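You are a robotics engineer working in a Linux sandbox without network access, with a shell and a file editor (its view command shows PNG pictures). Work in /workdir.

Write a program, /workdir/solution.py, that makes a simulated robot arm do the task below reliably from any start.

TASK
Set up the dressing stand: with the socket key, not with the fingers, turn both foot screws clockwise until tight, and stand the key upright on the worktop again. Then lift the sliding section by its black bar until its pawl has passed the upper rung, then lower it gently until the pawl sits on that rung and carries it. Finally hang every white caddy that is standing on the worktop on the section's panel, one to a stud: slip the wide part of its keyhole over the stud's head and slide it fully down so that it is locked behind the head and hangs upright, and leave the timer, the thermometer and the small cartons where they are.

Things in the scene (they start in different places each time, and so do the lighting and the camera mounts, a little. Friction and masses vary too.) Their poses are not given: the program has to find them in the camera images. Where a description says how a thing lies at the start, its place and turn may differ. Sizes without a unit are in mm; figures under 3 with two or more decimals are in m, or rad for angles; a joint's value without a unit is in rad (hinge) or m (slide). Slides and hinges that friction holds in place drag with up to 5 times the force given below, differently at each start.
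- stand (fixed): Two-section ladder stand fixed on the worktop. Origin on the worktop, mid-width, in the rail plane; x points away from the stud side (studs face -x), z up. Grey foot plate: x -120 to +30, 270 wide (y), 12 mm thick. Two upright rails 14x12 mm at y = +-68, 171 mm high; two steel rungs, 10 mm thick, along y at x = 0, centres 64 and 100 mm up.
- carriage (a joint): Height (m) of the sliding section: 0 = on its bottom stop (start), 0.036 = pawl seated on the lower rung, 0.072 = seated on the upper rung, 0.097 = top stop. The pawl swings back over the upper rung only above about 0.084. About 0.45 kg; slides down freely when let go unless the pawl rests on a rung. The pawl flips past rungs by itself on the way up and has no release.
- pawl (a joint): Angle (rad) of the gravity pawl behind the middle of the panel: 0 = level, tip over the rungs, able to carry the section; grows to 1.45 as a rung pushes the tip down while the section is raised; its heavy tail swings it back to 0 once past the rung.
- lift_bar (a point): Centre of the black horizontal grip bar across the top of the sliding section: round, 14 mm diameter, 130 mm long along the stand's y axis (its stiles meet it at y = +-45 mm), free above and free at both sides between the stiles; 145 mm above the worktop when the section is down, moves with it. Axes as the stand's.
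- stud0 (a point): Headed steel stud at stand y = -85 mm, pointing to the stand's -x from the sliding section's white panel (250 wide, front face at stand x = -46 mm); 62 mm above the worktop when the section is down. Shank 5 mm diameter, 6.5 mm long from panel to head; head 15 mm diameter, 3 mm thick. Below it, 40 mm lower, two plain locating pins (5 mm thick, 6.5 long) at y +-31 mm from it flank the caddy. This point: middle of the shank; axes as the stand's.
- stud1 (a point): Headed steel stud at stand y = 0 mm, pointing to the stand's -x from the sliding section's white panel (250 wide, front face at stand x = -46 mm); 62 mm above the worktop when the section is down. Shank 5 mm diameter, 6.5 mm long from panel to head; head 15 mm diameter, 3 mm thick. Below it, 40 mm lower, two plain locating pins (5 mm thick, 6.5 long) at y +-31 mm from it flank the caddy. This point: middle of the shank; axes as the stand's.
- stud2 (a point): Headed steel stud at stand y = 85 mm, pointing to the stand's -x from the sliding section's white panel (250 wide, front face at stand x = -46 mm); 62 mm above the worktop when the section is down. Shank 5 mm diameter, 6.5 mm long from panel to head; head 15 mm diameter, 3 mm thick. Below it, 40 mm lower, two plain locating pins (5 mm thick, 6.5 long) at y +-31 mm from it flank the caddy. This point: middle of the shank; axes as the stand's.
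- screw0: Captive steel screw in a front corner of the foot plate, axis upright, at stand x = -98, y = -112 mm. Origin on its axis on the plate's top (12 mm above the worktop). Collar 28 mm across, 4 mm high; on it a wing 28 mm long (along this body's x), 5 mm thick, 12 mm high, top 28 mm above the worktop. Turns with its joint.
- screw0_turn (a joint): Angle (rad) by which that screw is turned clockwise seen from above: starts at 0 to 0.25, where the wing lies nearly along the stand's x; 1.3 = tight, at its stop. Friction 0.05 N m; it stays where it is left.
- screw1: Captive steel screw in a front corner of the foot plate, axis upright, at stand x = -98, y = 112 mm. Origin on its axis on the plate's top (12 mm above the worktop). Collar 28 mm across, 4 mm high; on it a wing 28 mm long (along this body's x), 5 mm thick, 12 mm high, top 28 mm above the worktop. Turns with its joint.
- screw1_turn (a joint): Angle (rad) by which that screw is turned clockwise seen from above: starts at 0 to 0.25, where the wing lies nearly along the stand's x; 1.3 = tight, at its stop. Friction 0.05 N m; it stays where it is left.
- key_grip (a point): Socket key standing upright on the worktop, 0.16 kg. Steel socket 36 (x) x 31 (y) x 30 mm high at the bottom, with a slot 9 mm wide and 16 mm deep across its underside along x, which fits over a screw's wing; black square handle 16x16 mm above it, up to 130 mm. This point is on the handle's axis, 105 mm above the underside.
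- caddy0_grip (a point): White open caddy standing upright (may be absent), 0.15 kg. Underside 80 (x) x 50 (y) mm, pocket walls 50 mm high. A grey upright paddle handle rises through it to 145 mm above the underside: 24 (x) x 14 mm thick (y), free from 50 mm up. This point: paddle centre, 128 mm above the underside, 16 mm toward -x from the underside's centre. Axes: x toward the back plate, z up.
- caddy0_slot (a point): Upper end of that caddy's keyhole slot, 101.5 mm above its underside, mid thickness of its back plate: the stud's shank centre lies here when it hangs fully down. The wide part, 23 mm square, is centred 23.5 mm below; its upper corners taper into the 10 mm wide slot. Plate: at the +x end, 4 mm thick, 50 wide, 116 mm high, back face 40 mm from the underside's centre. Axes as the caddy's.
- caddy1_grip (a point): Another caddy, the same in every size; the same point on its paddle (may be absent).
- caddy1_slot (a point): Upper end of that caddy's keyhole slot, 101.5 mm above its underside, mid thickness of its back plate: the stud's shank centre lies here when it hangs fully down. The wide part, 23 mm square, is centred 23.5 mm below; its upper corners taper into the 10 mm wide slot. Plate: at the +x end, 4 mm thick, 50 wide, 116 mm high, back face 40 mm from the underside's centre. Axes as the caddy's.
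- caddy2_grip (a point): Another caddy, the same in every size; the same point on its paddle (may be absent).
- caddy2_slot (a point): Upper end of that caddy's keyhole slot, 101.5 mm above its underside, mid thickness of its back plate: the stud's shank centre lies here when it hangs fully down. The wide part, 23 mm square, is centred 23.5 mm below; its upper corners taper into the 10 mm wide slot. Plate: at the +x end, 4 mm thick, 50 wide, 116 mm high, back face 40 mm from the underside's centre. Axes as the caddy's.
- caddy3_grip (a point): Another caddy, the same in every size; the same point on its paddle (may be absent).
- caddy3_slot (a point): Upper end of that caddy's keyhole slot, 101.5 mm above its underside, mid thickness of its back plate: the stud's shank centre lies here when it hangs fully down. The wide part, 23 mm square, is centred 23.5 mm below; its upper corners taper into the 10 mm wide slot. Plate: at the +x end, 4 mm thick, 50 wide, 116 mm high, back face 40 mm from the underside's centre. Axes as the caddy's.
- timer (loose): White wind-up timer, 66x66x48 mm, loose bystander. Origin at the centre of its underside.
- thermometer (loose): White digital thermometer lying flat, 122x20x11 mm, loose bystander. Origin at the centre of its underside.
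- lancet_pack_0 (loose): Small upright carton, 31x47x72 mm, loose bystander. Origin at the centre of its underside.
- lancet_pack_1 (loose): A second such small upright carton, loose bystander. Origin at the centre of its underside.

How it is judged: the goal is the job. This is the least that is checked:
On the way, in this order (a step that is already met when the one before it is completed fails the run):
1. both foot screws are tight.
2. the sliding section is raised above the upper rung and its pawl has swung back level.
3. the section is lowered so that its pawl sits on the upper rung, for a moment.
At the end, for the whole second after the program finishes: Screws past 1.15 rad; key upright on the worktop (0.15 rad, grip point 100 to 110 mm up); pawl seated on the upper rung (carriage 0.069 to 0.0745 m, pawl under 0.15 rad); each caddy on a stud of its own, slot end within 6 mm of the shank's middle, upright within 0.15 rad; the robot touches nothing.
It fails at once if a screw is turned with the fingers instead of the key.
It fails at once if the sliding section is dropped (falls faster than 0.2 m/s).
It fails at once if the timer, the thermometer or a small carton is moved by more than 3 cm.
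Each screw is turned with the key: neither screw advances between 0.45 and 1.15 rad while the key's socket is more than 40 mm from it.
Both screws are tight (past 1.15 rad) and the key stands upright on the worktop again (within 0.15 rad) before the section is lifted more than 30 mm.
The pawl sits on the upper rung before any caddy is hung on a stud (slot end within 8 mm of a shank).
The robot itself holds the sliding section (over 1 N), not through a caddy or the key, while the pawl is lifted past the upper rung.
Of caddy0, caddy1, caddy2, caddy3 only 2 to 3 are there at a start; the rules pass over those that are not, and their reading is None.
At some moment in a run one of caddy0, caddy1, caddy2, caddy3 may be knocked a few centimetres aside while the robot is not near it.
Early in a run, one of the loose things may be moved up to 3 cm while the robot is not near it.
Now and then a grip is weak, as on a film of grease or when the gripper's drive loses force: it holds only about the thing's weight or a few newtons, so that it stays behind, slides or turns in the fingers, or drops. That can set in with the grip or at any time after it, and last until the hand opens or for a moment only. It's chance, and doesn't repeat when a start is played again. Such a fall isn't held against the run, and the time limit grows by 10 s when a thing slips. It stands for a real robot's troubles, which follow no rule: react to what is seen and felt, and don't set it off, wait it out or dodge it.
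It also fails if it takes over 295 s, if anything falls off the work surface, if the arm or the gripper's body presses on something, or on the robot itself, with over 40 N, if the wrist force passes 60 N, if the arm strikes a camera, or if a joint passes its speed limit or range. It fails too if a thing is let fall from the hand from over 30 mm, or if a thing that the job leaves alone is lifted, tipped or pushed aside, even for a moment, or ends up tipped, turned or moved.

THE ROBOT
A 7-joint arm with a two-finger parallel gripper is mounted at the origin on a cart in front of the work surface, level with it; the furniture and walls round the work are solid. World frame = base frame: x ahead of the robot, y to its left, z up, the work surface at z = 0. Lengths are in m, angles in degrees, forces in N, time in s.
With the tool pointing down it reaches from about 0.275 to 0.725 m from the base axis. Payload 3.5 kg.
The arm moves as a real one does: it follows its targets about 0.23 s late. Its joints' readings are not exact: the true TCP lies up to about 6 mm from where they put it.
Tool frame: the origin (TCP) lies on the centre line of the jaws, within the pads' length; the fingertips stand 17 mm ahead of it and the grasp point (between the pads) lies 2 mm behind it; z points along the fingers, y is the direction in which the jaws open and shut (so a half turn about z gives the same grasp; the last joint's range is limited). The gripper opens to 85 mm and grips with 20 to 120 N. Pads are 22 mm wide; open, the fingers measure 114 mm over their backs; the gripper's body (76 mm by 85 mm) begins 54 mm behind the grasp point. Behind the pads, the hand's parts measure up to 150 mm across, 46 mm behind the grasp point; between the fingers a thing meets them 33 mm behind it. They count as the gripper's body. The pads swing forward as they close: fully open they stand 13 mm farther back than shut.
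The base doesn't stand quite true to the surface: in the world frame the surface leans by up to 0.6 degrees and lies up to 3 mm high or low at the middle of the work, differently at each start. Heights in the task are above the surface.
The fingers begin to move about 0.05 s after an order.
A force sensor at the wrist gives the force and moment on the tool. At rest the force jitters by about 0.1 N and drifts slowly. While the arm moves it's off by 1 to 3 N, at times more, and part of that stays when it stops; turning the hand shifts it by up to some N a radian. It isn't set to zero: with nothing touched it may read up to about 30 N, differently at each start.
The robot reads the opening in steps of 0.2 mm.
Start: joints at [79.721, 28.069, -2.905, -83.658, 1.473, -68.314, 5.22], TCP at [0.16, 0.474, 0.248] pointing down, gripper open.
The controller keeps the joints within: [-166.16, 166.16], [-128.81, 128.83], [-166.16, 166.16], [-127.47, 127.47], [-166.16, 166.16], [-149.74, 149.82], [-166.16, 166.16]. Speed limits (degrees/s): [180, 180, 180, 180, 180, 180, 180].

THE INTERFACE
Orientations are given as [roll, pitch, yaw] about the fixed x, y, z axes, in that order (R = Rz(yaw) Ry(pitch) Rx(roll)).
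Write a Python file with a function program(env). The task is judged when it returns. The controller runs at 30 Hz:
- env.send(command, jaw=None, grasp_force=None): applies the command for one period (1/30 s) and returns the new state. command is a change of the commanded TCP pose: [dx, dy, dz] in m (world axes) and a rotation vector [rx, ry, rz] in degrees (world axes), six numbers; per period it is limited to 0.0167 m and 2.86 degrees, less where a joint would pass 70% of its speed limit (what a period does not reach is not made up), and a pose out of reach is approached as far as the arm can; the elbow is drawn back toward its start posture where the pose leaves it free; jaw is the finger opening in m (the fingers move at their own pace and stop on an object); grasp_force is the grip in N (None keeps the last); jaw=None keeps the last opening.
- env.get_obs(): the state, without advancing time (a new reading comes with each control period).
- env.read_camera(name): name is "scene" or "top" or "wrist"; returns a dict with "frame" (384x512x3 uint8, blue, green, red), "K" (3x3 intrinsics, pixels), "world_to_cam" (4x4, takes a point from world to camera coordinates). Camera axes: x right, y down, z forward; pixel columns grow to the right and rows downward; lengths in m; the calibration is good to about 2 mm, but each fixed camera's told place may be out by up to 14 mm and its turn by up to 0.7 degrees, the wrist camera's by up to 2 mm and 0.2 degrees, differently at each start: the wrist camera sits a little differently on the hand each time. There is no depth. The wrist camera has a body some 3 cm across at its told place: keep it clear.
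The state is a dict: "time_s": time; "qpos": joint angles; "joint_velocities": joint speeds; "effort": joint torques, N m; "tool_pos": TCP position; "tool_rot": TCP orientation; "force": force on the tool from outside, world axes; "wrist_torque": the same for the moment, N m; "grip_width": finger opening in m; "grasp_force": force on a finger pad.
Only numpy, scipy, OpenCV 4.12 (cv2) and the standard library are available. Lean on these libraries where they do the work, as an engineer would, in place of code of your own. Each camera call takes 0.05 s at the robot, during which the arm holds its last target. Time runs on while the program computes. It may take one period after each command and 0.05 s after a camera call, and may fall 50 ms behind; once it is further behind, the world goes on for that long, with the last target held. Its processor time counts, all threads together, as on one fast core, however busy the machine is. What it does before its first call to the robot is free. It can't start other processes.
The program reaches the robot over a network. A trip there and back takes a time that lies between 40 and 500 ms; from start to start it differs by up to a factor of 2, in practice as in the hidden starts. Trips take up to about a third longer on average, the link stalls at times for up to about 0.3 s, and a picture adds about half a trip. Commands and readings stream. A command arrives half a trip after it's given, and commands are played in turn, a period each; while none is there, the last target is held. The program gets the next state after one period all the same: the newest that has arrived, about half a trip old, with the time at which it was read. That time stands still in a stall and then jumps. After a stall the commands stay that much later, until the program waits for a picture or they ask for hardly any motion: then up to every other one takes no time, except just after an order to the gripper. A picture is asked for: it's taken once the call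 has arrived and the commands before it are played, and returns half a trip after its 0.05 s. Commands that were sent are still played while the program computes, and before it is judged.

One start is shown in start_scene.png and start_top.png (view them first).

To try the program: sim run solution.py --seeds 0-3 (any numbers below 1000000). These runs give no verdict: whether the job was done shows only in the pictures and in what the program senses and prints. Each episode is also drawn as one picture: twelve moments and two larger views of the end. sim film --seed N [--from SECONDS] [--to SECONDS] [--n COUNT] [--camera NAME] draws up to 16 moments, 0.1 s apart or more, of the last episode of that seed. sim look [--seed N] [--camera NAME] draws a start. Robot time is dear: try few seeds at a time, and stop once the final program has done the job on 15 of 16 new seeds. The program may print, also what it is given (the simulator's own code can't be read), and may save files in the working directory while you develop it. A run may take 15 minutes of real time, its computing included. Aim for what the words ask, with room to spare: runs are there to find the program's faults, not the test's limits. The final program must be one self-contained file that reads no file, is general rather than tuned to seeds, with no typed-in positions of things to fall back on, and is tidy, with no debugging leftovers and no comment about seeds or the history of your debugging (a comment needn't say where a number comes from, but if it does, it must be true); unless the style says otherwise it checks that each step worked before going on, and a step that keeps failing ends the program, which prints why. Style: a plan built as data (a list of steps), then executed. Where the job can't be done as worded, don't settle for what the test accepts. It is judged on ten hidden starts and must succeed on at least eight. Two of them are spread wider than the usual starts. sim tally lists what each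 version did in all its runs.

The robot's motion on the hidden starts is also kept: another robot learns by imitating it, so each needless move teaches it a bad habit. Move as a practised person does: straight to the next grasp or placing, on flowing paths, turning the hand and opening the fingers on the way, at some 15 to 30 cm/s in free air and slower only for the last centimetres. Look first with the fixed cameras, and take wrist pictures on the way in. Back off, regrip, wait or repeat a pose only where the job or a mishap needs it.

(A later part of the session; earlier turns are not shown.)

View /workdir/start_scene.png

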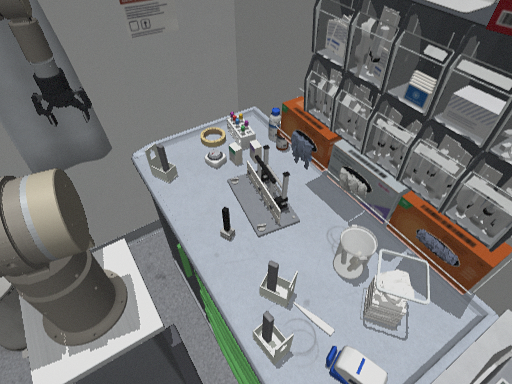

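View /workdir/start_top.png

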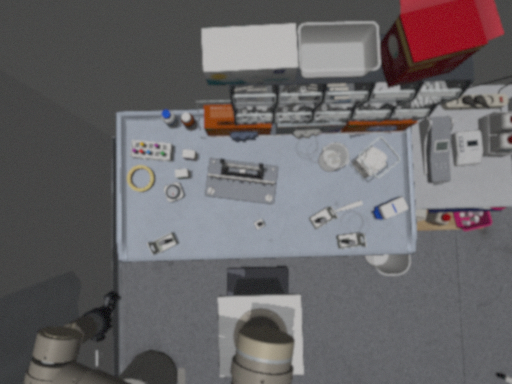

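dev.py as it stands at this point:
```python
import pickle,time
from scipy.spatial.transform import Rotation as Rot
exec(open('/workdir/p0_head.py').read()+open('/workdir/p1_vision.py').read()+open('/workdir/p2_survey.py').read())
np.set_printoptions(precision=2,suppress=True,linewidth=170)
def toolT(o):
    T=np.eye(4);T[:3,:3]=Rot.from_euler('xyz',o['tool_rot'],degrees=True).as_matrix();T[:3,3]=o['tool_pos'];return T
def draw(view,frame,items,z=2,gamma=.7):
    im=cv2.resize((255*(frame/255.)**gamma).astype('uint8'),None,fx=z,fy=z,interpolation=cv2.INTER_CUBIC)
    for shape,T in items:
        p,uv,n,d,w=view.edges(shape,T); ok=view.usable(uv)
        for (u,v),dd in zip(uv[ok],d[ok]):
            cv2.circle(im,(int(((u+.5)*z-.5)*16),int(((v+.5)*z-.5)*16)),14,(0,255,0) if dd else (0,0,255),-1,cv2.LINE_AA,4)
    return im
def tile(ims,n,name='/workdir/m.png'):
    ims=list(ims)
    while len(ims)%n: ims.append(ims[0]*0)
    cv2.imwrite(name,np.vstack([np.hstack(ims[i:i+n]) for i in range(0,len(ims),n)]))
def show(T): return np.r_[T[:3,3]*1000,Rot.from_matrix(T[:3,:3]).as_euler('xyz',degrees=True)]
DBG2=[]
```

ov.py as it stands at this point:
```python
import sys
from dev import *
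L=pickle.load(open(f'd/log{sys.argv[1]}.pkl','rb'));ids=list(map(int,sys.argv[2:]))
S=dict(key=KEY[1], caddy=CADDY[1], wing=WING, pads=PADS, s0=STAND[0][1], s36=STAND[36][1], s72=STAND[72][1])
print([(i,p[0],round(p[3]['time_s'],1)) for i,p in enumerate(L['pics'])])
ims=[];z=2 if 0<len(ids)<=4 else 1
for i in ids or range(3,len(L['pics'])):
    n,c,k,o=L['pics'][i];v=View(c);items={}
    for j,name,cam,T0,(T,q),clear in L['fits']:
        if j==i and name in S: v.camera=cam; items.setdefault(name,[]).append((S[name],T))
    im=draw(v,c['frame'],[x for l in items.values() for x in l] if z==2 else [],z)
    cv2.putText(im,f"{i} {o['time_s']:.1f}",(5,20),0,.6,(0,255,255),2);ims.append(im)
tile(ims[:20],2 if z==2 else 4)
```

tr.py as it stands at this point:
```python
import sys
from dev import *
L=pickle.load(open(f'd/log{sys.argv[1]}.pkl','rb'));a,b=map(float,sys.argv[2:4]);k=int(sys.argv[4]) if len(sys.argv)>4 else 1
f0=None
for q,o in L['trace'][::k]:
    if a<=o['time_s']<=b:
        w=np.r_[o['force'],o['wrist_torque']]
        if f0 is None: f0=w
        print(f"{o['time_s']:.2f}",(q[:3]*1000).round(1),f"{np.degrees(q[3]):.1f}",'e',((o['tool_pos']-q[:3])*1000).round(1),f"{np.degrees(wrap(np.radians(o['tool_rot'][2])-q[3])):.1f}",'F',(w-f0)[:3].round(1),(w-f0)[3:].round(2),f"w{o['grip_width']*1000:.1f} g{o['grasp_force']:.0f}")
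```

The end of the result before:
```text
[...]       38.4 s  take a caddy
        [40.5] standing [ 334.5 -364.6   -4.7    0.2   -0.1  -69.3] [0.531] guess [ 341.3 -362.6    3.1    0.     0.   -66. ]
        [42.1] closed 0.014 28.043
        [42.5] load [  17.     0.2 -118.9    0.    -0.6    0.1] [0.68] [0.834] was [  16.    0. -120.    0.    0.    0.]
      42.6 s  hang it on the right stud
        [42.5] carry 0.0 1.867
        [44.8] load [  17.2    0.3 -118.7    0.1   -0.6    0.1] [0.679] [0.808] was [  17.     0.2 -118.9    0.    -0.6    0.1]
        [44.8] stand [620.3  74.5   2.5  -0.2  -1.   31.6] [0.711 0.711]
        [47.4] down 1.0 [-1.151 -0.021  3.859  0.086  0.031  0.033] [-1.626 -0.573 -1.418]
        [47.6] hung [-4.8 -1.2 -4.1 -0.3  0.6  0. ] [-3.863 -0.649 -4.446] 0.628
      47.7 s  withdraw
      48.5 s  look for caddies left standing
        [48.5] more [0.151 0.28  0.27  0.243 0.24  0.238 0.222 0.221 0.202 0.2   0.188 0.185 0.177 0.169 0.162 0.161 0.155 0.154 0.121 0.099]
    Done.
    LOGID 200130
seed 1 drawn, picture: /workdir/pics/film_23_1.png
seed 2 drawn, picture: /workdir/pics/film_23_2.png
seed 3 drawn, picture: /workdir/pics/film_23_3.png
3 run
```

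```bash
cd /workdir; cat > pk.py <<'E'
import sys
from dev import *
from scipy.ndimage import median_filter
for s in sys.argv[1:]:
    L=pickle.load(open(f'd/log{s}.pkl','rb'))
    t=np.array([o['time_s'] for q,o in L['trace']]);F=np.array([o['force'] for q,o in L['trace']])
    d=np.linalg.norm(F-median_filter(F,(75,1)),axis=1)
    pk=(d==maximum_filter(d,25))&(d>10)
    print(s,[(round(float(a),1),int(b)) for a,b in dict(zip(t[pk],d[pk])).items()])
E
python3 pk.py 1 2 3; python3 ov.py 1 | cut -c1-900;  python3 ov.py 1 14 15 18 19 >/dev/null; python3 tr.py 1 43.6 45.6 1
```

View /workdir/m.png

```text
1 [(19.9, 18), (48.1, 11), (51.1, 14), (53.9, 13), (57.5, 45)]
2 [(5.5, 12), (10.9, 12), (20.7, 46), (27.9, 13), (63.1, 10)]
3 [(5.0, 11), (20.0, 25), (26.2, 12)]
[(0, 'wrist', 0.1), (1, 'scene', 0.3), (2, 'top', 0.5), (3, 'wrist', 3.7), (4, 'wrist', 5.7), (5, 'wrist', 7.7), (6, 'wrist', 12.0), (7, 'wrist', 13.8), (8, 'wrist', 18.1), (9, 'wrist', 22.1), (10, 'wrist', 24.8), (11, 'top', 26.4), (12, 'wrist', 28.6), (13, 'wrist', 30.5), (14, 'wrist', 32.3), (15, 'wrist', 35.3), (16, 'top', 35.5), (17, 'wrist', 37.8), (18, 'wrist', 39.7), (19, 'wrist', 42.2), (20, 'wrist', 45.3), (21, 'wrist', 46.0), (22, 'wrist', 48.3), (23, 'wrist', 49.2), (24, 'wrist', 51.3), (25, 'wrist', 52.2), (26, 'wrist', 54.1), (27, 'wrist', 56.2), (28, 'wrist', 56.7)]
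43.60 [585.3  57.8 169. ] 0.4 e [-0.4 -0.2  8. ] -0.1 F [0. 0. 0.] [0. 0. 0.] w13.6 g29
43.62 [585.3  57.8 168. ] 0.4 e [-0.5 -0.2  8.3] -0.1 F [0.1 0.1 0.1] [ 0.    0.01 -0.02] w13.6 g29
43.67 [585.3  57.8 167. ] 0.4 e [-0.6 -0.2  8.2] -0.1 F [ 0.1 -0.2 -0.1] [ 0.01  0.01 -0.03] w13.6 g29
43.69 [585.3  57.8 166. ] 0.4 e [-0.6 -0.2  8.6] -0.1 F [-0.1 -0.3 -0.2] [ 0.03  0.01 -0.03] w13.6 g29
43.73 [585.3  57.8 165. ] 0.4 e [-0.5 -0.2  8.7] -0.1 F [-0.  0.  0.] [ 0.01  0.01 -0.02] w13.6 g29
43.76 [585.3  57.8 164. ] 0.4 e [-0.4 -0.2  9.1] -0.1 F [-0.1 -0.1  0.3] [ 0.01  0.   -0.02] w13.6 g29
43.80 [585.3  57.8 163. ] 0.4 e [-0.3 -0.2  9.1] -0.1 F [ 0.2 -0.   0.1] [ 0.01 -0.   -0.02] w13.6 g29
43.83 [585.3  57.8 162. ] 0.4 e [-0.3 -0.2  9.3] -0.1 F [ 0.3  0.2 -0. ] [ 0.   -0.   -0.03] w13.6 g29
43.86 [585.3  57.8 161. ] 0.4 e [-0.3 -0.2  9.7] -0.1 F [ 0.2 -0.  -0. ] [ 0.02  0.   -0.02] w13.6 g29
43.90 [585.3  57.8 160. ] 0.4 e [-0.2 -0.1  9.8] -0.1 F [-0.  -0.3  0. ] [ 0.01  0.01 -0.02] w13.6 g29
43.93 [585.3  57.8 159. ] 0.4 e [-0.1 -0.1 10. ] -0.1 F [-0.2 -0.1  0.4] [-0.   -0.   -0.01] w13.6 g29
43.97 [585.3  57.8 158. ] 0.4 e [-0.  -0.1 10. ] -0.1 F [0.1 0.1 0.6] [ 0.   -0.02 -0.02] w13.6 g29
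43.99 [585.3  57.8 157.3] 0.4 e [-0.  -0.1  9.9] -0.1 F [-0.1  0.1  0.5] [ 0.   -0.01 -0.02] w13.6 g29
44.03 [585.3  57.8 156.8] 0.4 e [-0.1 -0.1  8.9] -0.1 F [-0.1  0.2  0.1] [ 0.01  0.   -0.01] w13.6 g29
44.06 [585.3  57.8 156.6] 0.4 e [-0.2 -0.1  8.1] -0.1 F [-0.  -0.1  0.1] [ 0.02 -0.   -0.02] w13.6 g29
44.09 [585.3  57.8 156.5] 0.4 e [-0.3 -0.1  7.1] -0.1 F [-0.1 -0.1  0.2] [ 0.01  0.01 -0.01] w13.6 g29
44.12 [585.3  57.8 156.3] 0.4 e [-0.4 -0.1  6.1] -0.1 F [0.1 0.  0.1] [ 0.01 -0.01 -0.03] w13.6 g29
44.17 [585.3  57.8 156.1] 0.4 e [-0.4 -0.1  4.9] -0.1 F [0.1 0.1 0.1] [ 0.    0.   -0.02] w13.6 g29
44.20 [585.3  57.8 155.9] 0.4 e [-0.5 -0.2  4.2] -0.1 F [ 0.2  0.1 -0.1] [ 0.03 -0.   -0.02] w13.6 g29
44.23 [585.3  57.8 155.7] 0.4 e [-0.6 -0.2  3.5] -0.1 F [-0.3  0.  -0.3] [ 0.01 -0.   -0.02] w13.6 g29
44.27 [585.3  57.8 155.5] 0.4 e [-0.6 -0.2  3.1] -0.1 F [-0.5  0.1 -0.2] [ 0.01  0.02 -0.01] w13.6 g29
44.29 [585.3  57.8 155.3] 0.4 e [-0.6 -0.2  2.9] -0.1 F [-0.2  0.2 -0.5] [ 0.01  0.   -0.02] w13.6 g29
44.33 [585.3  57.8 155.1] 0.4 e [-0.5 -0.2  2.6] -0.1 F [ 0.1  0.2 -0.2] [ 0.    0.01 -0.03] w13.6 g29
44.36 [585.3  57.8 154.9] 0.4 e [-0.5 -0.2  2.5] -0.1 F [0.1 0.  0.1] [ 0.   -0.01 -0.03] w13.6 g29
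44.39 [585.3  57.8 154.7] 0.4 e [-0.5 -0.2  2.3] -0.1 F [-0.   0.1 -0. ] [ 0.02 -0.01 -0.01] w13.6 g29
44.43 [585.3  57.8 154.5] 0.4 e [-0.5 -0.2  1.9] -0.1 F [-0.   0.2 -0. ] [ 0.01 -0.01 -0.01] w13.6 g29
44.46 [585.3  57.8 154.3] 0.4 e [-0.6 -0.2  1.8] -0.1 F [ 0.   0.1 -0. ] [ 0.01 -0.01 -0.02] w13.6 g29
44.50 [585.3  57.8 154.1] 0.4 e [-0.6 -0.2  1.5] -0.1 F [ 0.1  0.2 -0.1] [-0.01 -0.01 -0.  ] w13.6 g29
44.52 [585.3  57.8 153.9] 0.4 e [-0.7 -0.2  1.4] -0.1 F [ 0.   0.1 -0. ] [ 0.01 -0.   -0.03] w13.6 g29
44.57 [585.3  57.8 153.7] 0.4 e [-0.7 -0.2  1.2] -0.1 F [ 0.3 -0.1 -0. ] [-0.    0.   -0.02] w13.6 g29
44.60 [585.3  57.8 153.5] 0.4 e [-0.8 -0.3  1. ] -0.1 F [ 0.1  0.1 -0.2] [ 0.    0.01 -0.03] w13.6 g29
44.63 [585.3  57.8 153.3] 0.4 e [-0.8 -0.3  0.8] -0.1 F [ 0.2  0.  -0.2] [ 0.   -0.   -0.02] w13.6 g29
44.66 [585.3  57.8 153.1] 0.4 e [-0.9 -0.3  0.8] -0.1 F [ 0.   0.1 -0.5] [ 0.02  0.01 -0.03] w13.6 g29
44.70 [585.3  57.8 152.9] 0.4 e [-0.9 -0.3  0.8] -0.1 F [-0.1 -0.   0.2] [ 0.    0.01 -0.01] w13.6 g29
44.73 [585.3  57.8 152.7] 0.4 e [-0.8 -0.3  1. ] -0.1 F [ 0. -0.  0.] [ 0.   -0.01 -0.01] w13.6 g29
44.77 [585.3  57.8 152.5] 0.4 e [-0.7 -0.3  1.2] -0.1 F [ 0.2  0.  -0.2] [ 0.01  0.   -0.02] w13.6 g29
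44.80 [585.3  57.8 152.3] 0.4 e [-0.6 -0.2  1.4] -0.1 F [ 0.1 -0.   0.1] [ 0.   -0.   -0.02] w13.6 g29
44.83 [585.3  57.8 152.1] 0.4 e [-0.6 -0.2  1.5] -0.1 F [-0.1  0.   0.2] [ 0.02  0.   -0.02] w13.6 g29
44.87 [585.3  57.8 151.9] 0.4 e [-0.5 -0.2  1.7] -0.1 F [-0.  -0.1  0.6] [ 0.01  0.   -0.03] w13.6 g29
44.90 [585.3  57.8 151.7] 0.4 e [-0.5 -0.2  1.8] -0.1 F [-0.2 -0.1  1.2] [ 0.02 -0.01 -0.04] w13.6 g29
44.93 [585.3  57.8 151.5] 0.4 e [-0.4 -0.2  1.9] -0.1 F [-0.2 -0.1  1.8] [ 0.02 -0.03 -0.02] w13.6 g29
44.96 [585.3  57.8 151.3] 0.4 e [-0.4 -0.3  2.1] -0.1 F [-0.4  0.   2.4] [ 0.01 -0.01 -0.01] w13.6 g29
44.99 [585.3  57.8 151.1] 0.4 e [-0.3 -0.3  2.2] -0.1 F [-0.7 -0.2  3.2] [ 0.03 -0.02 -0.01] w13.6 g29
45.02 [585.3  57.8 153.6] 0.4 e [-0.2 -0.3 -0.4] -0.1 F [-0.7  0.1  4.1] [ 0.03 -0.03 -0.02] w13.6 g29
45.06 [585.3  57.8 153.6] 0.4 e [-0.2 -0.3 -0.5] -0.1 F [-1.  0.  5.] [ 0.05 -0.03 -0.01] w13.6 g29
45.10 [585.3  57.8 153.6] 0.4 e [-0.1 -0.3 -0.6] -0.1 F [-1.5 -0.1  6.7] [ 0.02  0.   -0.01] w13.6 g30
45.12 [585.3  57.8 153.6] 0.4 e [-0.1 -0.3 -0.6] -0.0 F [-1.8  0.2  8.1] [0.06 0.07 0.02] w13.6 g30
45.16 [585.3  57.8 153.6] 0.4 e [-0.1 -0.3 -0.8] -0.1 F [ 0.9 -0.1  2.3] [ 0.   -0.1  -0.02] w15.1 g0
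45.20 [585.3  57.8 153.6] 0.4 e [-0.5 -0.2 -1.3] -0.1 F [-0.1  0.2  1.4] [ 0.02 -0.02 -0.02] w20.8 g0
45.37 [585.3  57.8 153.6] 0.4 e [ 0.2 -0.  -0.1] -0.1 F [0.4 0.2 1.8] [ 0.01 -0.02 -0.01] w41.8 g0
45.41 [585.3  57.8 153.7] 0.4 e [ 0.1 -0.1 -0. ] -0.1 F [0.3 0.2 1.7] [ 0.01 -0.03 -0.03] w42.0 g0
45.44 [585.3  57.8 154.4] 0.4 e [-0.  -0.1 -0.6] -0.1 F [0.1 0.1 1.8] [ 0.01 -0.02 -0.02] w42.0 g0
45.47 [585.3  57.8 156.3] 0.4 e [-0.1 -0.1 -2.4] -0.1 F [0.2 0.1 1.7] [-0.01 -0.01 -0.  ] w42.0 g0
45.51 [585.3  57.8 159.6] 0.4 e [-0.2 -0.1 -5.7] -0.1 F [0.1 0.1 1.4] [ 0.01 -0.03 -0.02] w42.0 g0
45.54 [585.3  57.8 164.4] 0.4 e [ -0.2  -0.1 -10.6] -0.1 F [0.3 0.1 1.5] [ 0.01 -0.02 -0.01] w42.0 g0
45.58 [585.3  57.8 170.6] 0.4 e [ -0.3  -0.1 -16.8] -0.1 F [ 0.2 -0.1  1.5] [ 0.01 -0.02 -0.01] w42.0 g0
```

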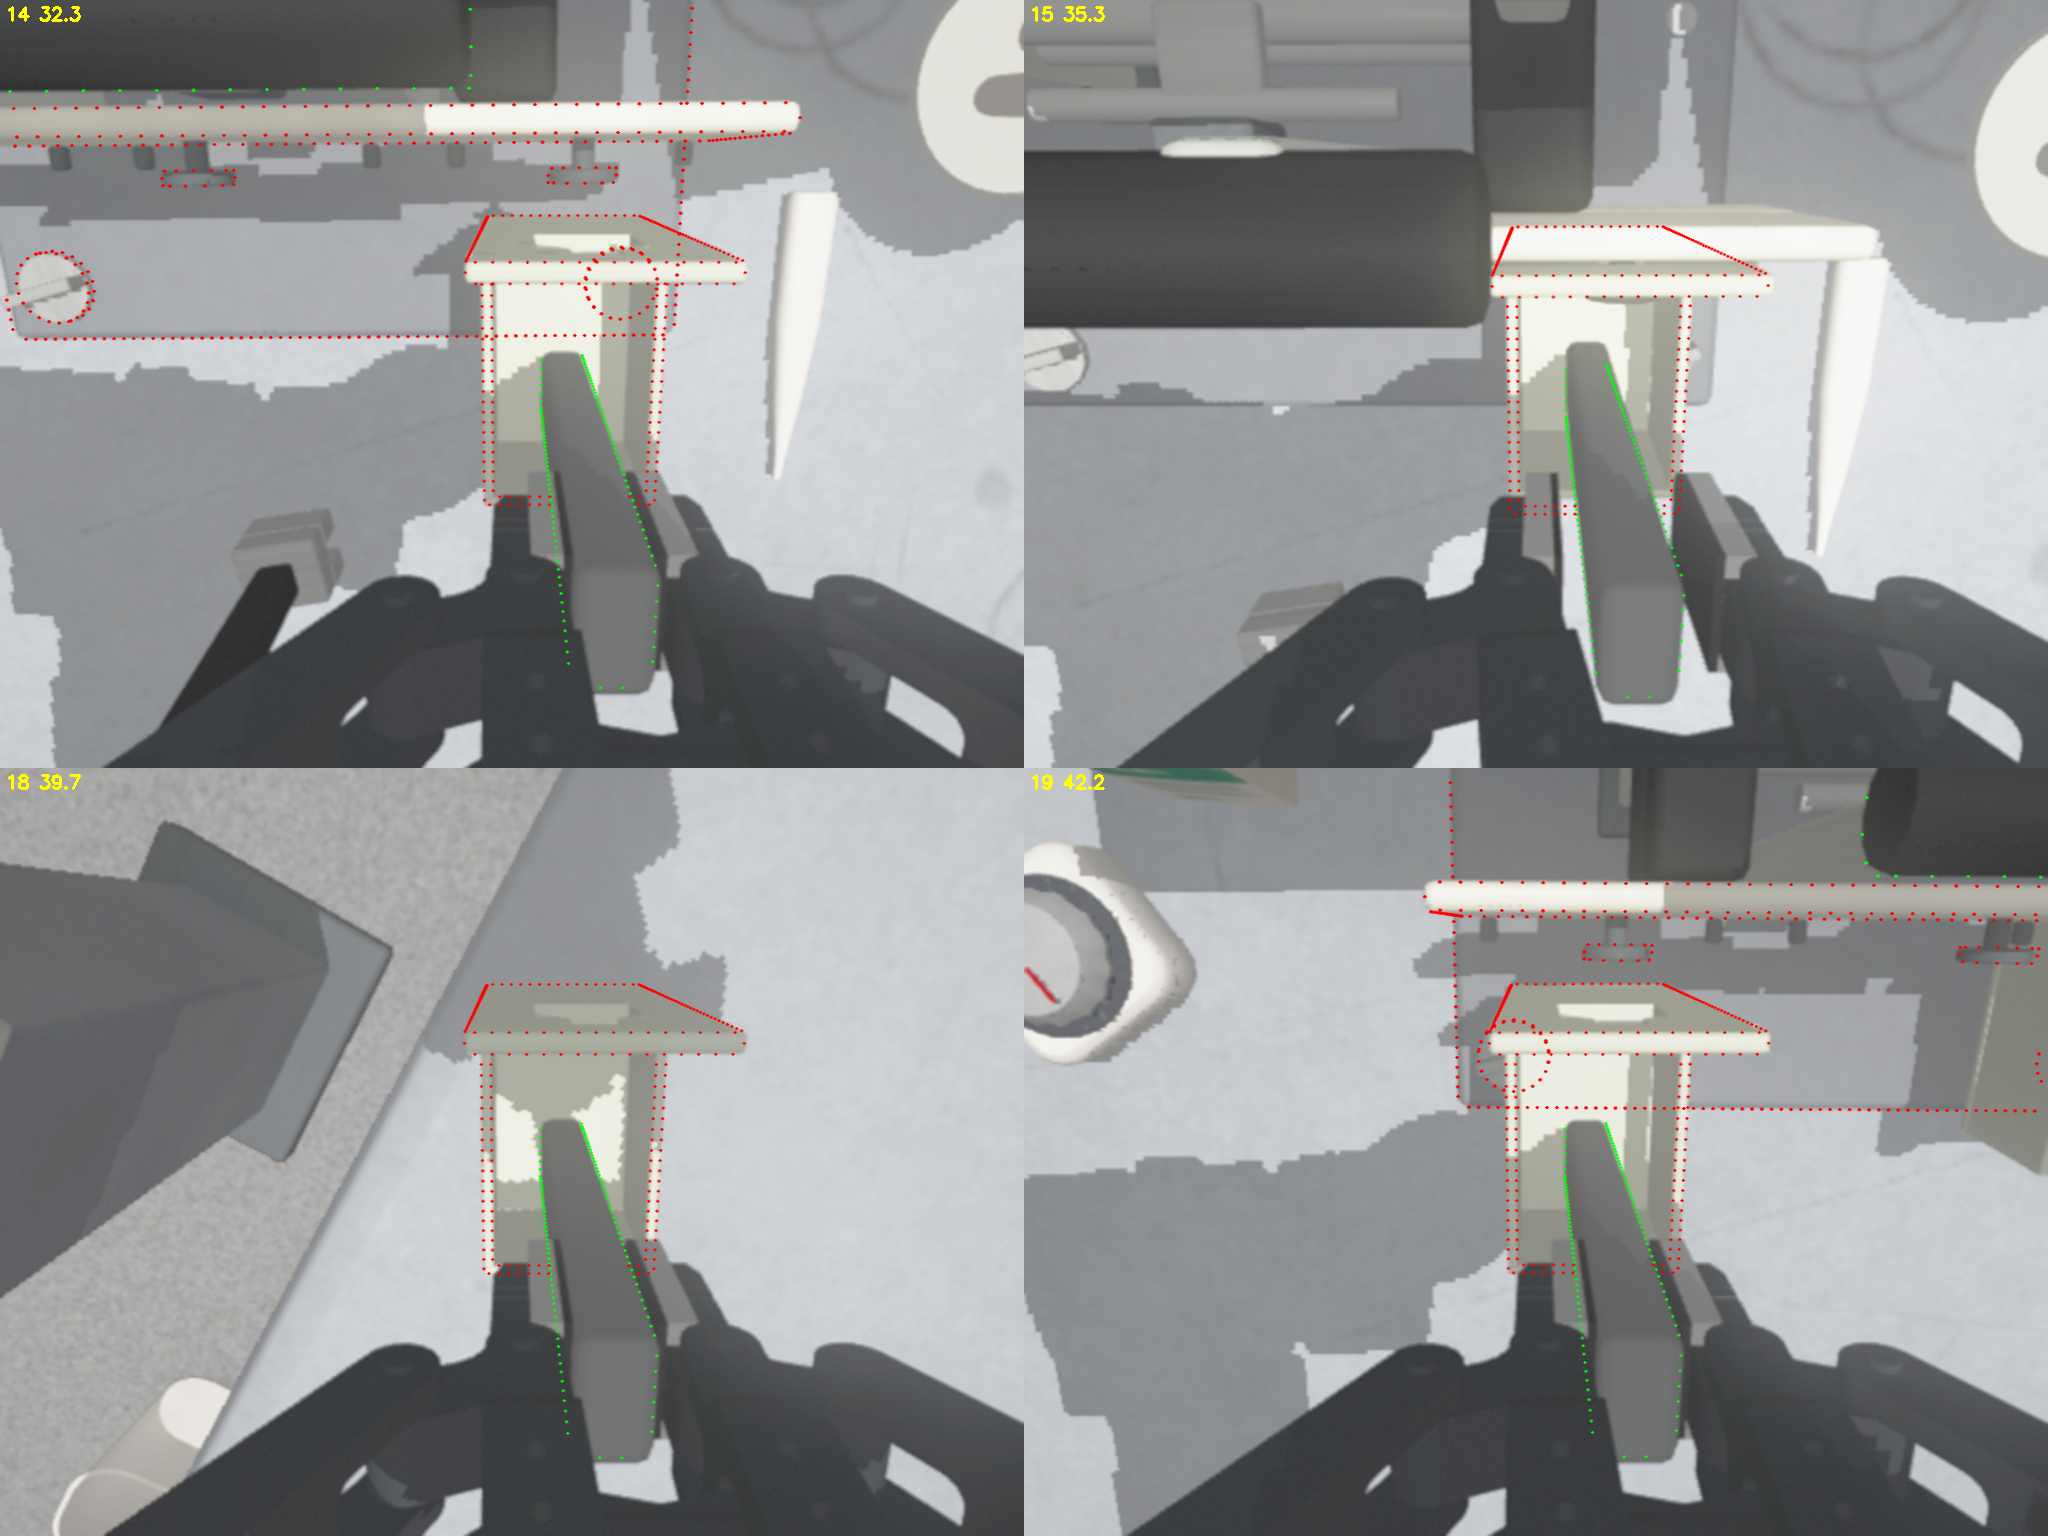

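```bash
cd /workdir; python3 tr.py 2 19.9 21.0 1; python3 tr.py 3 19.6 20.3 1;  python3 tr.py 2 55.3 60.2 4; python3 tr.py 3 4.8 7 2
```

```text
19.93 [380.3  -0.1 103.4] -26.9 e [-0.4 -0.1  3.5] -0.1 F [0. 0. 0.] [0. 0. 0.] w15.1 g72
19.96 [380.3  -0.1 103.2] -26.9 e [-0.4 -0.1  3.5] -0.1 F [0.2 0.1 0. ] [-0.01  0.02  0.01] w15.1 g72
19.99 [380.3  -0.1 103. ] -26.9 e [-0.4 -0.1  3.5] -0.1 F [ 0.2 -0.1  0. ] [-0.02  0.01 -0.  ] w15.1 g72
20.02 [380.3  -0.1 102.8] -26.9 e [-0.4 -0.1  3.4] -0.1 F [ 0.2 -0.   0.2] [-0. -0. -0.] w15.1 g72
20.06 [380.3  -0.1 102.6] -26.9 e [-0.4 -0.1  3.4] -0.1 F [ 0.1 -0.1  0.1] [-0. -0.  0.] w15.1 g72
20.09 [380.3  -0.1 102.4] -26.9 e [-0.4 -0.1  3.4] -0.1 F [ 0.  -0.1  0.1] [0. 0. 0.] w15.1 g72
20.12 [380.3  -0.1 102.2] -26.9 e [-0.4 -0.1  3.4] -0.1 F [ 0.1 -0.2 -0. ] [ 0.01  0.01 -0.01] w15.1 g72
20.16 [380.3  -0.1 102. ] -26.9 e [-0.4 -0.1  3.3] -0.1 F [ 0.  -0.1  0.1] [ 0.   -0.   -0.01] w15.1 g72
20.19 [380.3  -0.1 101.8] -26.9 e [-0.4 -0.1  3.3] -0.1 F [ 0.1 -0.1  0.1] [ 0.01 -0.   -0.01] w15.1 g72
20.23 [380.3  -0.1 101.6] -26.9 e [-0.4 -0.1  3.3] -0.1 F [ 0.1  0.1 -0.1] [ 0.02 -0.01 -0.  ] w15.1 g72
20.26 [380.3  -0.1 101.4] -26.9 e [-0.4 -0.   3.3] -0.1 F [ 0.  -0.2  0.1] [0.   0.01 0.  ] w15.1 g72
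20.29 [380.3  -0.1 101.2] -26.9 e [-0.5 -0.   3.3] -0.1 F [-0.  -0.3  0.1] [-0.    0.01 -0.  ] w15.1 g72
20.32 [380.3  -0.1 101. ] -26.9 e [-0.5 -0.   3.3] -0.1 F [ 0.1 -0.2  0.2] [-0.   -0.    0.01] w15.1 g72
20.36 [380.3  -0.1 100.8] -26.9 e [-0.3 -0.1  3.4] -0.1 F [-0.4 -0.5  5.3] [ 0.    0.22 -0.  ] w15.1 g72
20.39 [380.3  -0.1 100.6] -26.9 e [-0.3 -0.2  3.5] -0.1 F [-0.8  0.1  9.6] [0.16 0.29 0.01] w15.1 g73
20.43 [380.3  -0.1 104.4] -26.9 e [-0.2 -0.2 -0.3] -0.1 F [-1.2 -0.1 13.7] [0.14 0.48 0.01] w15.1 g73
20.46 [380.3  -0.1 104.4] -26.9 e [-0.1 -0.2 -0.4] -0.1 F [-1.7  0.1 17.3] [0.21 0.68 0.02] w15.1 g74
20.49 [380.3  -0.1 104.4] -26.9 e [-0.1 -0.3 -0.4] -0.1 F [-2.1  0.3 20.6] [0.33 0.82 0.04] w15.1 g74
20.52 [380.3  -0.1 104.4] -26.9 e [ 0.  -0.3 -0.4] -0.1 F [-2.6  0.3 24.4] [0.35 0.99 0.02] w15.1 g75
20.56 [380.3  -0.1 104.4] -26.9 e [ 0.1 -0.4 -0.4] -0.1 F [-2.9  0.4 28.3] [0.43 1.17 0.05] w15.1 g75
20.59 [380.3  -0.1 104.4] -26.9 e [ 0.2 -0.4 -0.5] -0.1 F [-3.4  0.4 32. ] [0.5  1.35 0.04] w15.1 g76
20.62 [380.3  -0.1 104.4] -26.9 e [ 0.2 -0.5 -0.5] -0.1 F [-4.   0.7 35.8] [0.56 1.53 0.05] w15.1 g76
20.66 [380.3  -0.1 104.4] -26.9 e [ 0.3 -0.5 -0.5] -0.1 F [-4.3  0.9 39.7] [0.64 1.7  0.06] w15.1 g77
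20.69 [380.3  -0.1 104.4] -26.9 e [ 0.4 -0.5 -0.5] -0.1 F [-4.8  1.1 43.5] [0.71 1.89 0.06] w15.1 g77
20.73 [380.3  -0.1 104.4] -26.9 e [ 0.4 -0.6 -0.5] -0.1 F [-5.3  1.3 47.4] [0.8  2.06 0.08] w15.1 g78
20.76 [380.3  -0.1 104.4] -26.9 e [ 0.6 -0.6 -0.6] -0.1 F [-2.9 -0.3 18. ] [0.14 0.87 0.01] w15.6 g34
20.79 [380.3  -0.1 104.4] -26.9 e [ 0.  -0.2 -1.7] -0.1 F [-1.   0.7  1.5] [0.02 0.1  0.01] w19.8 g0
20.82 [380.3  -0.1 104.5] -26.9 e [-0.6  0.2 -2.5] -0.1 F [-1.4  0.5  0.4] [ 0.07  0.1  -0.  ] w24.7 g0
20.86 [380.3  -0.1 105. ] -26.9 e [-0.2  0.2 -2.5] -0.1 F [-0.2 -0.4  1.7] [ 0.01  0.02 -0.01] w29.7 g0
20.89 [380.3  -0.1 106.3] -26.9 e [ 0.1  0.1 -3.3] -0.1 F [ 0.9 -0.4  2.8] [-0.01 -0.07  0.  ] w34.7 g0
20.93 [380.3  -0.1 108.7] -26.9 e [-0.5 -0.  -6. ] -0.1 F [0.3 0.1 1.9] [ 0.   -0.03  0.  ] w39.7 g0
20.96 [380.3  -0.1 112.4] -26.9 e [-1.3 -0.2 -9.9] -0.1 F [-0.4 -0.4  1.1] [-0.    0.06  0.  ] w41.8 g0
20.99 [380.3  -0.1 117.6] -26.9 e [ -1.3  -0.3 -14.7] -0.1 F [-0.1 -0.3  1.6] [-0.03 -0.    0.01] w42.0 g0
19.62 [394.2  79.5 105.1] 41.1 e [-0.4  0.1  2.1] -0.0 F [0. 0. 0.] [0. 0. 0.] w15.1 g72
19.66 [394.2  79.5 104.9] 41.1 e [-0.4  0.1  2.1] -0.0 F [-0.   0.   0.1] [ 0.01 -0.01  0.  ] w15.1 g72
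19.69 [394.2  79.5 104.7] 41.1 e [-0.5  0.1  2. ] -0.1 F [0.2 0.1 0.1] [ 0.01 -0.    0.01] w15.1 g72
19.72 [394.2  79.5 104.5] 41.1 e [-0.5  0.1  2.1] -0.1 F [0.2 0.1 0. ] [ 0.01  0.   -0.  ] w15.1 g72
19.76 [394.2  79.5 104.3] 41.1 e [-0.5  0.2  2. ] -0.1 F [ 0.2 -0.   0. ] [ 0.02 -0.01 -0.01] w15.1 g72
19.78 [394.2  79.5 104.1] 41.1 e [-0.5  0.2  2. ] -0.1 F [ 0.2 -0.2  0.1] [ 0.   -0.01 -0.  ] w15.1 g72
19.82 [394.2  79.5 103.9] 41.1 e [-0.6  0.2  1.9] -0.1 F [0.2 0.1 0.4] [ 0.01  0.   -0.01] w15.1 g72
19.85 [394.2  79.5 103.7] 41.1 e [-0.5  0.2  2.1] -0.1 F [-1.1  0.5  7.4] [ 0.18  0.35 -0.01] w15.1 g73
19.89 [394.2  79.5 103.5] 41.1 e [-0.4  0.1  2.3] -0.1 F [-1.9  1.1 11.7] [ 0.27  0.42 -0.  ] w15.1 g73
19.93 [394.2  79.5 106.1] 41.1 e [-0.3  0.1 -0.3] -0.1 F [-2.2  1.3 14.1] [ 0.22  0.6  -0.01] w15.1 g73
19.96 [394.2  79.5 106.1] 41.1 e [-0.3  0.1 -0.3] -0.1 F [-3.4  1.6 18.6] [ 0.35  0.85 -0.01] w15.1 g74
19.99 [394.2  79.5 106.1] 41.1 e [-0.2  0.1 -0.3] -0.1 F [-4.1  2.1 22.5] [ 0.39  1.05 -0.01] w15.1 g75
20.02 [394.2  79.5 106.1] 41.1 e [-0.2  0.1 -0.3] -0.1 F [-4.7  2.3 25.6] [ 0.44  1.22 -0.03] w15.1 g75
20.06 [394.2  79.5 106.1] 41.1 e [-0.   0.1 -0.6] -0.1 F [2.  0.5 1.8] [ 0.01 -0.17  0.01] w17.6 g0
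20.09 [394.2  79.5 106.2] 41.1 e [-0.4  0.  -1.4] -0.1 F [0.3 0.2 0.6] [ 0.01 -0.03 -0.01] w22.2 g0
20.12 [394.2  79.5 106.7] 41.1 e [-0.6 -0.  -1.9] -0.1 F [-0.3  0.1  0.8] [-0.    0.03  0.  ] w27.2 g0
20.16 [394.2  79.5 108. ] 41.1 e [-0.2  0.  -2.8] -0.1 F [-0.1  0.   1.8] [0.01 0.   0.  ] w32.0 g0
20.19 [394.2  79.5 110.4] 41.1 e [-0.   0.  -5.2] -0.1 F [0.5 0.2 2.1] [ 0.01 -0.05 -0.02] w37.0 g0
20.23 [394.2  79.5 114.2] 41.1 e [-0.4 -0.2 -9.3] -0.1 F [-0.1  0.4  1.2] [0.01 0.01 0.  ] w41.3 g0
20.26 [394.2  79.5 119.4] 41.1 e [ -0.7  -0.4 -14.5] -0.1 F [-0.4 -0.3  1. ] [-0.01  0.04 -0.01] w42.0 g0
20.29 [394.2  79.5 126. ] 41.1 e [ -0.8  -0.4 -20.8] -0.1 F [-0.   0.1  1.2] [ 0.01  0.   -0.  ] w42.0 g0
55.39 [415.7 471.7 128.1] 206.1 e [-0.4 -0.4 -3.6] -0.1 F [0. 0. 0.] [0. 0. 0.] w13.6 g33
55.52 [415.7 471.7 146.9] 206.1 e [ -0.3  -0.3 -22.2] -0.1 F [ 0.4 -0.4 -0.5] [-0.15 -0.1  -0.02] w13.6 g33
55.66 [415.7 471.7 152.6] 206.1 e [ -1.   -0.4 -25.8] -0.0 F [ 0.1  0.8 -1.4] [ 0.2  -0.03 -0.  ] w13.6 g33
56.01 [415.7 471.7 153.5] 206.1 e [-0.3  0.5 -2.2] -0.1 F [-0.3  1.  -0.4] [0.33 0.02 0.  ] w13.8 g26
56.14 [415.7 471.6 170.2] 206.1 e [ -0.6  -0.1 -18.3] -0.0 F [ 0.1  1.1 -0.4] [ 0.33 -0.    0.01] w13.8 g26
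56.27 [416.4 468.  195.3] 204.0 e [ -1.6   3.1 -42.2] 2.1 F [-0.3  1.2 -1.5] [0.34 0.01 0.01] w13.8 g26
56.41 [418.8 455.  201.9] 196.4 e [ -4.3  15.4 -37.9] 9.5 F [-0.3  1.  -1.7] [ 0.3   0.03 -0.01] w13.8 g26
56.54 [422.2 437.3 201.9] 186.1 e [ -6.   32.4 -16.1] 18.1 F [0.2 1.9 0.6] [0.4  0.03 0.  ] w13.8 g26
56.67 [425.5 419.5 201.9] 175.7 e [-7.1 41.5 -3.3] 23.0 F [-0.6  1.  -0.7] [0.28 0.13 0.02] w13.8 g26
56.81 [428.8 401.7 201.9] 165.3 e [-7.4 44.1  1.2] 24.9 F [ 0.4  1.4 -0.2] [ 0.31  0.12 -0.02] w13.8 g26
56.94 [432.2 383.9 201.9] 154.9 e [-7.9 44.8  2.1] 25.6 F [ 1.5  1.  -0.3] [ 0.31  0.21 -0.03] w13.8 g26
57.08 [435.5 366.  201.9] 144.5 e [-7.9 45.2  2.5] 25.8 F [1.3 0.7 0. ] [ 0.31  0.27 -0.04] w13.8 g26
57.21 [438.8 348.2 201.9] 134.1 e [-8.  45.4  2.6] 25.9 F [ 1.1  1.1 -1.2] [ 0.33  0.35 -0.06] w13.8 g26
57.34 [442.1 330.4 201.9] 123.7 e [-8.  45.6  2.7] 25.9 F [ 2.3  0.6 -0.4] [ 0.37  0.41 -0.07] w13.8 g26
57.48 [445.5 312.5 201.9] 113.3 e [-8.  45.7  2.8] 25.9 F [ 2.   1.1 -0.2] [ 0.42  0.46 -0.1 ] w13.8 g26
57.61 [448.8 294.7 201.9] 102.9 e [-8.4 46.4  2.8] 26.0 F [ 2.   0.7 -0.1] [ 0.46  0.51 -0.1 ] w13.8 g26
57.74 [452.1 276.9 201.9] 92.5 e [-8.7 47.   2.8] 26.1 F [ 1.3 -0.6 -0.5] [ 0.53  0.54 -0.13] w13.8 g26
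57.88 [455.5 259.1 201.9] 82.1 e [-8.6 47.1  2.8] 26.1 F [ 1.1 -0.3  0.2] [ 0.61  0.58 -0.14] w13.8 g26
58.01 [458.8 241.2 201.9] 71.7 e [-8.5 47.2  2.9] 26.1 F [ 1.4 -0.6 -0.7] [ 0.7   0.57 -0.15] w13.8 g26
58.14 [462.1 223.4 201.9] 61.3 e [-8.3 47.4  3.4] 26.1 F [ 2.1 -0.5 -0.3] [ 0.76  0.59 -0.13] w13.8 g26
58.27 [465.5 205.6 201.9] 50.9 e [-8.  47.6  4.3] 26.1 F [ 1.2 -1.6 -0.2] [ 0.82  0.58 -0.16] w13.8 g26
58.41 [469.5 187.2 201.9] 40.5 e [-8.5 48.3  4.5] 26.1 F [ 2.  -1.3  0.4] [ 0.89  0.55 -0.14] w13.8 g26
58.54 [477.4 166.  201.9] 30.1 e [-13.   51.7   4.4] 26.1 F [ 1.7 -1.2  0.3] [ 0.96  0.5  -0.14] w13.8 g26
58.67 [488.6 142.4 201.9] 19.7 e [-20.2  57.3   4.4] 26.2 F [ 1.7 -0.6  0.1] [ 1.02  0.46 -0.14] w13.8 g26
58.81 [500.1 118.5 201.9] 9.3 e [-25.8  60.6   3.5] 26.2 F [-0.4 -1.1  0. ] [ 1.03  0.44 -0.11] w13.8 g26
58.94 [511.7  94.6 201.9] -1.1 e [-27.6  62.1   3.4] 26.1 F [ 0.4 -0.7 -0.7] [ 1.08  0.3  -0.11] w13.8 g26
59.08 [523.2  70.7 201.9] -11.5 e [-28.   62.6   3.4] 26.1 F [ 0.  -1.7 -0.7] [ 1.09  0.24 -0.1 ] w13.8 g26
59.21 [534.7  46.8 201.9] -21.9 e [-28.   62.8   3.3] 26.1 F [ 0.1 -1.7 -0.5] [ 1.09  0.16 -0.09] w13.8 g26
59.34 [545.3  25.  196.5] -31.4 e [-27.   60.8   8.6] 25.2 F [-0.9 -1.8 -0.1] [ 1.09  0.1  -0.06] w13.8 g26
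59.48 [550.4  14.3 180.9] -36.1 e [-20.4  47.6  24.1] 19.5 F [-0.1 -0.7 -0.5] [ 1.06  0.04 -0.06] w13.8 g26
59.61 [550.9  13.3 178. ] -36.5 e [-9.6 25.8 23.6] 10.4 F [ 0.5 -1.9  0.6] [ 1.01 -0.15 -0.04] w13.8 g26
59.74 [550.9  13.3 178. ] -36.5 e [-3.8  9.1 12.8] 4.0 F [-0.4 -3.8 -1.4] [ 0.86 -0.09 -0.02] w13.8 g26
59.88 [550.9  13.3 178. ] -36.5 e [0.  5.  6.4] 1.4 F [-0.2 -1.2 -0.2] [ 1.02 -0.14 -0.03] w13.8 g26
4.86 [479.9 -36.5 106.4] 52.5 e [-0.2  0.2  0.1] -0.1 F [0. 0. 0.] [0. 0. 0.] w19.9 g0
4.92 [479.9 -36.5 106.4] 52.5 e [ 0.2 -0.1  0.2] -0.1 F [ 1.5  0.7 -1.1] [ 0.06 -0.19  0.  ] w15.6 g29
4.99 [479.9 -36.5 107.6] 52.5 e [ 0.2 -0.1 -1.1] -0.0 F [-0.8  0.8 11.5] [ 0.16 -0.01 -0.01] w15.6 g30
5.06 [479.9 -36.5 113.9] 52.5 e [ 0.2 -0.1 -7.4] -0.0 F [-0.1  1.   9.3] [ 0.24 -0.09 -0.  ] w15.6 g30
5.12 [479.9 -36.5 124.1] 52.5 e [  0.1  -0.1 -17.6] -0.0 F [0.8 0.4 5.6] [ 0.08 -0.27  0.02] w15.6 g29
5.19 [479.9 -36.5 132. ] 52.5 e [ -0.3  -0.  -25.4] -0.1 F [ 0.3 -0.1 -2.3] [-0.01 -0.05 -0.01] w15.6 g29
5.25 [479.9 -36.5 134.4] 52.5 e [ -1.6   0.1 -25.8] -0.1 F [ 0.7 -0.5 -2.7] [ 0.02 -0.08 -0.  ] w15.6 g28
5.32 [479.9 -36.5 134.4] 52.5 e [ -3.5  -0.1 -20.5] -0.1 F [-0.6 -0.7 -2.2] [-0.    0.11 -0.  ] w15.6 g28
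5.53 [480.2 -36.7 136. ] 52.7 e [-0.1 -0.2 -3.8] -0.2 F [ 0.3 -0.2 -1.2] [-0.01 -0.04  0.01] w15.6 g28
5.60 [482.1 -37.6 142.2] 53.7 e [-2.7  0.9 -9.1] -1.2 F [ 0.1 -0.2 -1.6] [-0. -0. -0.] w15.6 g28
5.67 [486.9 -39.8 146. ] 56.1 e [ -8.    3.2 -12.6] -3.6 F [ 0.1 -0.2 -1.8] [ 0.   -0.02 -0.01] w15.6 g28
5.72 [494.6 -43.3 146.2] 60.0 e [-15.9   6.7 -11.9] -7.4 F [-0.  -0.3 -1.9] [ 0.01  0.01 -0.  ] w15.6 g28
5.80 [504.3 -47.8 146.2] 64.9 e [-24.6  10.6  -8.5] -11.5 F [-0.7 -0.1 -2.3] [0.02 0.05 0.01] w15.6 g28
5.87 [514.6 -52.5 146.2] 70.1 e [-31.3  14.   -4.6] -15.2 F [-0.6  0.6 -1.3] [ 0.02  0.05 -0.01] w15.6 g28
5.93 [524.9 -57.2 146.2] 75.3 e [-36.1  16.5  -1.9] -17.8 F [-0.4  0.7 -1. ] [ 0.02  0.03 -0.01] w15.6 g29
6.00 [535.2 -62.  146.2] 80.5 e [-39.4  18.3  -0. ] -19.5 F [-1.7  0.2 -2. ] [0.03 0.07 0.01] w15.6 g28
6.06 [545.5 -66.7 146.2] 85.7 e [-42.   19.7   1.3] -21.1 F [-0.8 -0.5 -0.6] [ 0.01 -0.01 -0.01] w15.6 g28
6.13 [555.8 -71.5 146.2] 90.9 e [-42.1  19.7   1.5] -21.2 F [-0.2 -0.6 -1.7] [ 0.01  0.   -0.01] w15.6 g28
6.20 [566.  -76.2 146.2] 96.1 e [-42.8  20.    1.5] -21.5 F [-0.8 -0.7 -1.4] [ 0.    0.01 -0.01] w15.6 g28
6.27 [576.3 -80.9 146.2] 101.3 e [-43.3  20.1   1.5] -21.7 F [-0.9  1.1 -1.7] [ 0.   -0.01 -0.01] w15.6 g28
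6.33 [586.2 -85.5 146. ] 106.3 e [-43.1  19.9   1.6] -21.6 F [-0.9  0.6 -2.4] [-0.    0.01 -0.03] w15.6 g28
6.40 [594.3 -89.2 145.6] 110.3 e [-41.   18.8   1.9] -20.6 F [-0.1  1.1 -2.5] [ 0.    0.01 -0.01] w15.6 g28
6.47 [599.5 -91.6 145.3] 113.0 e [-36.1  16.5   2.2] -18.1 F [-0.5 -0.1 -1.9] [ 0.01 -0.   -0.02] w15.6 g28
6.53 [601.8 -92.7 144.9] 114.1 e [-28.4  12.9   2.4] -14.3 F [-1.2  0.4 -1.5] [-0.01 -0.01 -0.01] w15.6 g28
6.60 [602.3 -92.9 144.7] 114.4 e [-19.8   8.8   2.2] -10.1 F [-0.1  0.2 -0.5] [-0.02 -0.04 -0.  ] w15.6 g28
6.67 [602.3 -92.9 144.7] 114.4 e [-12.6   5.2   1.7] -6.6 F [ 0.   0.7 -1.7] [-0.03 -0.07 -0.  ] w15.6 g28
6.72 [602.3 -92.9 144.7] 114.4 e [-8.1  2.8  1.3] -4.3 F [ 0.   0.5 -1.9] [-0.04 -0.06 -0.01] w15.6 g28
6.79 [602.3 -92.9 144.7] 114.4 e [-4.9  1.   1. ] -2.6 F [-0.5  0.3 -2.1] [-0.03 -0.03 -0.01] w15.6 g28
```

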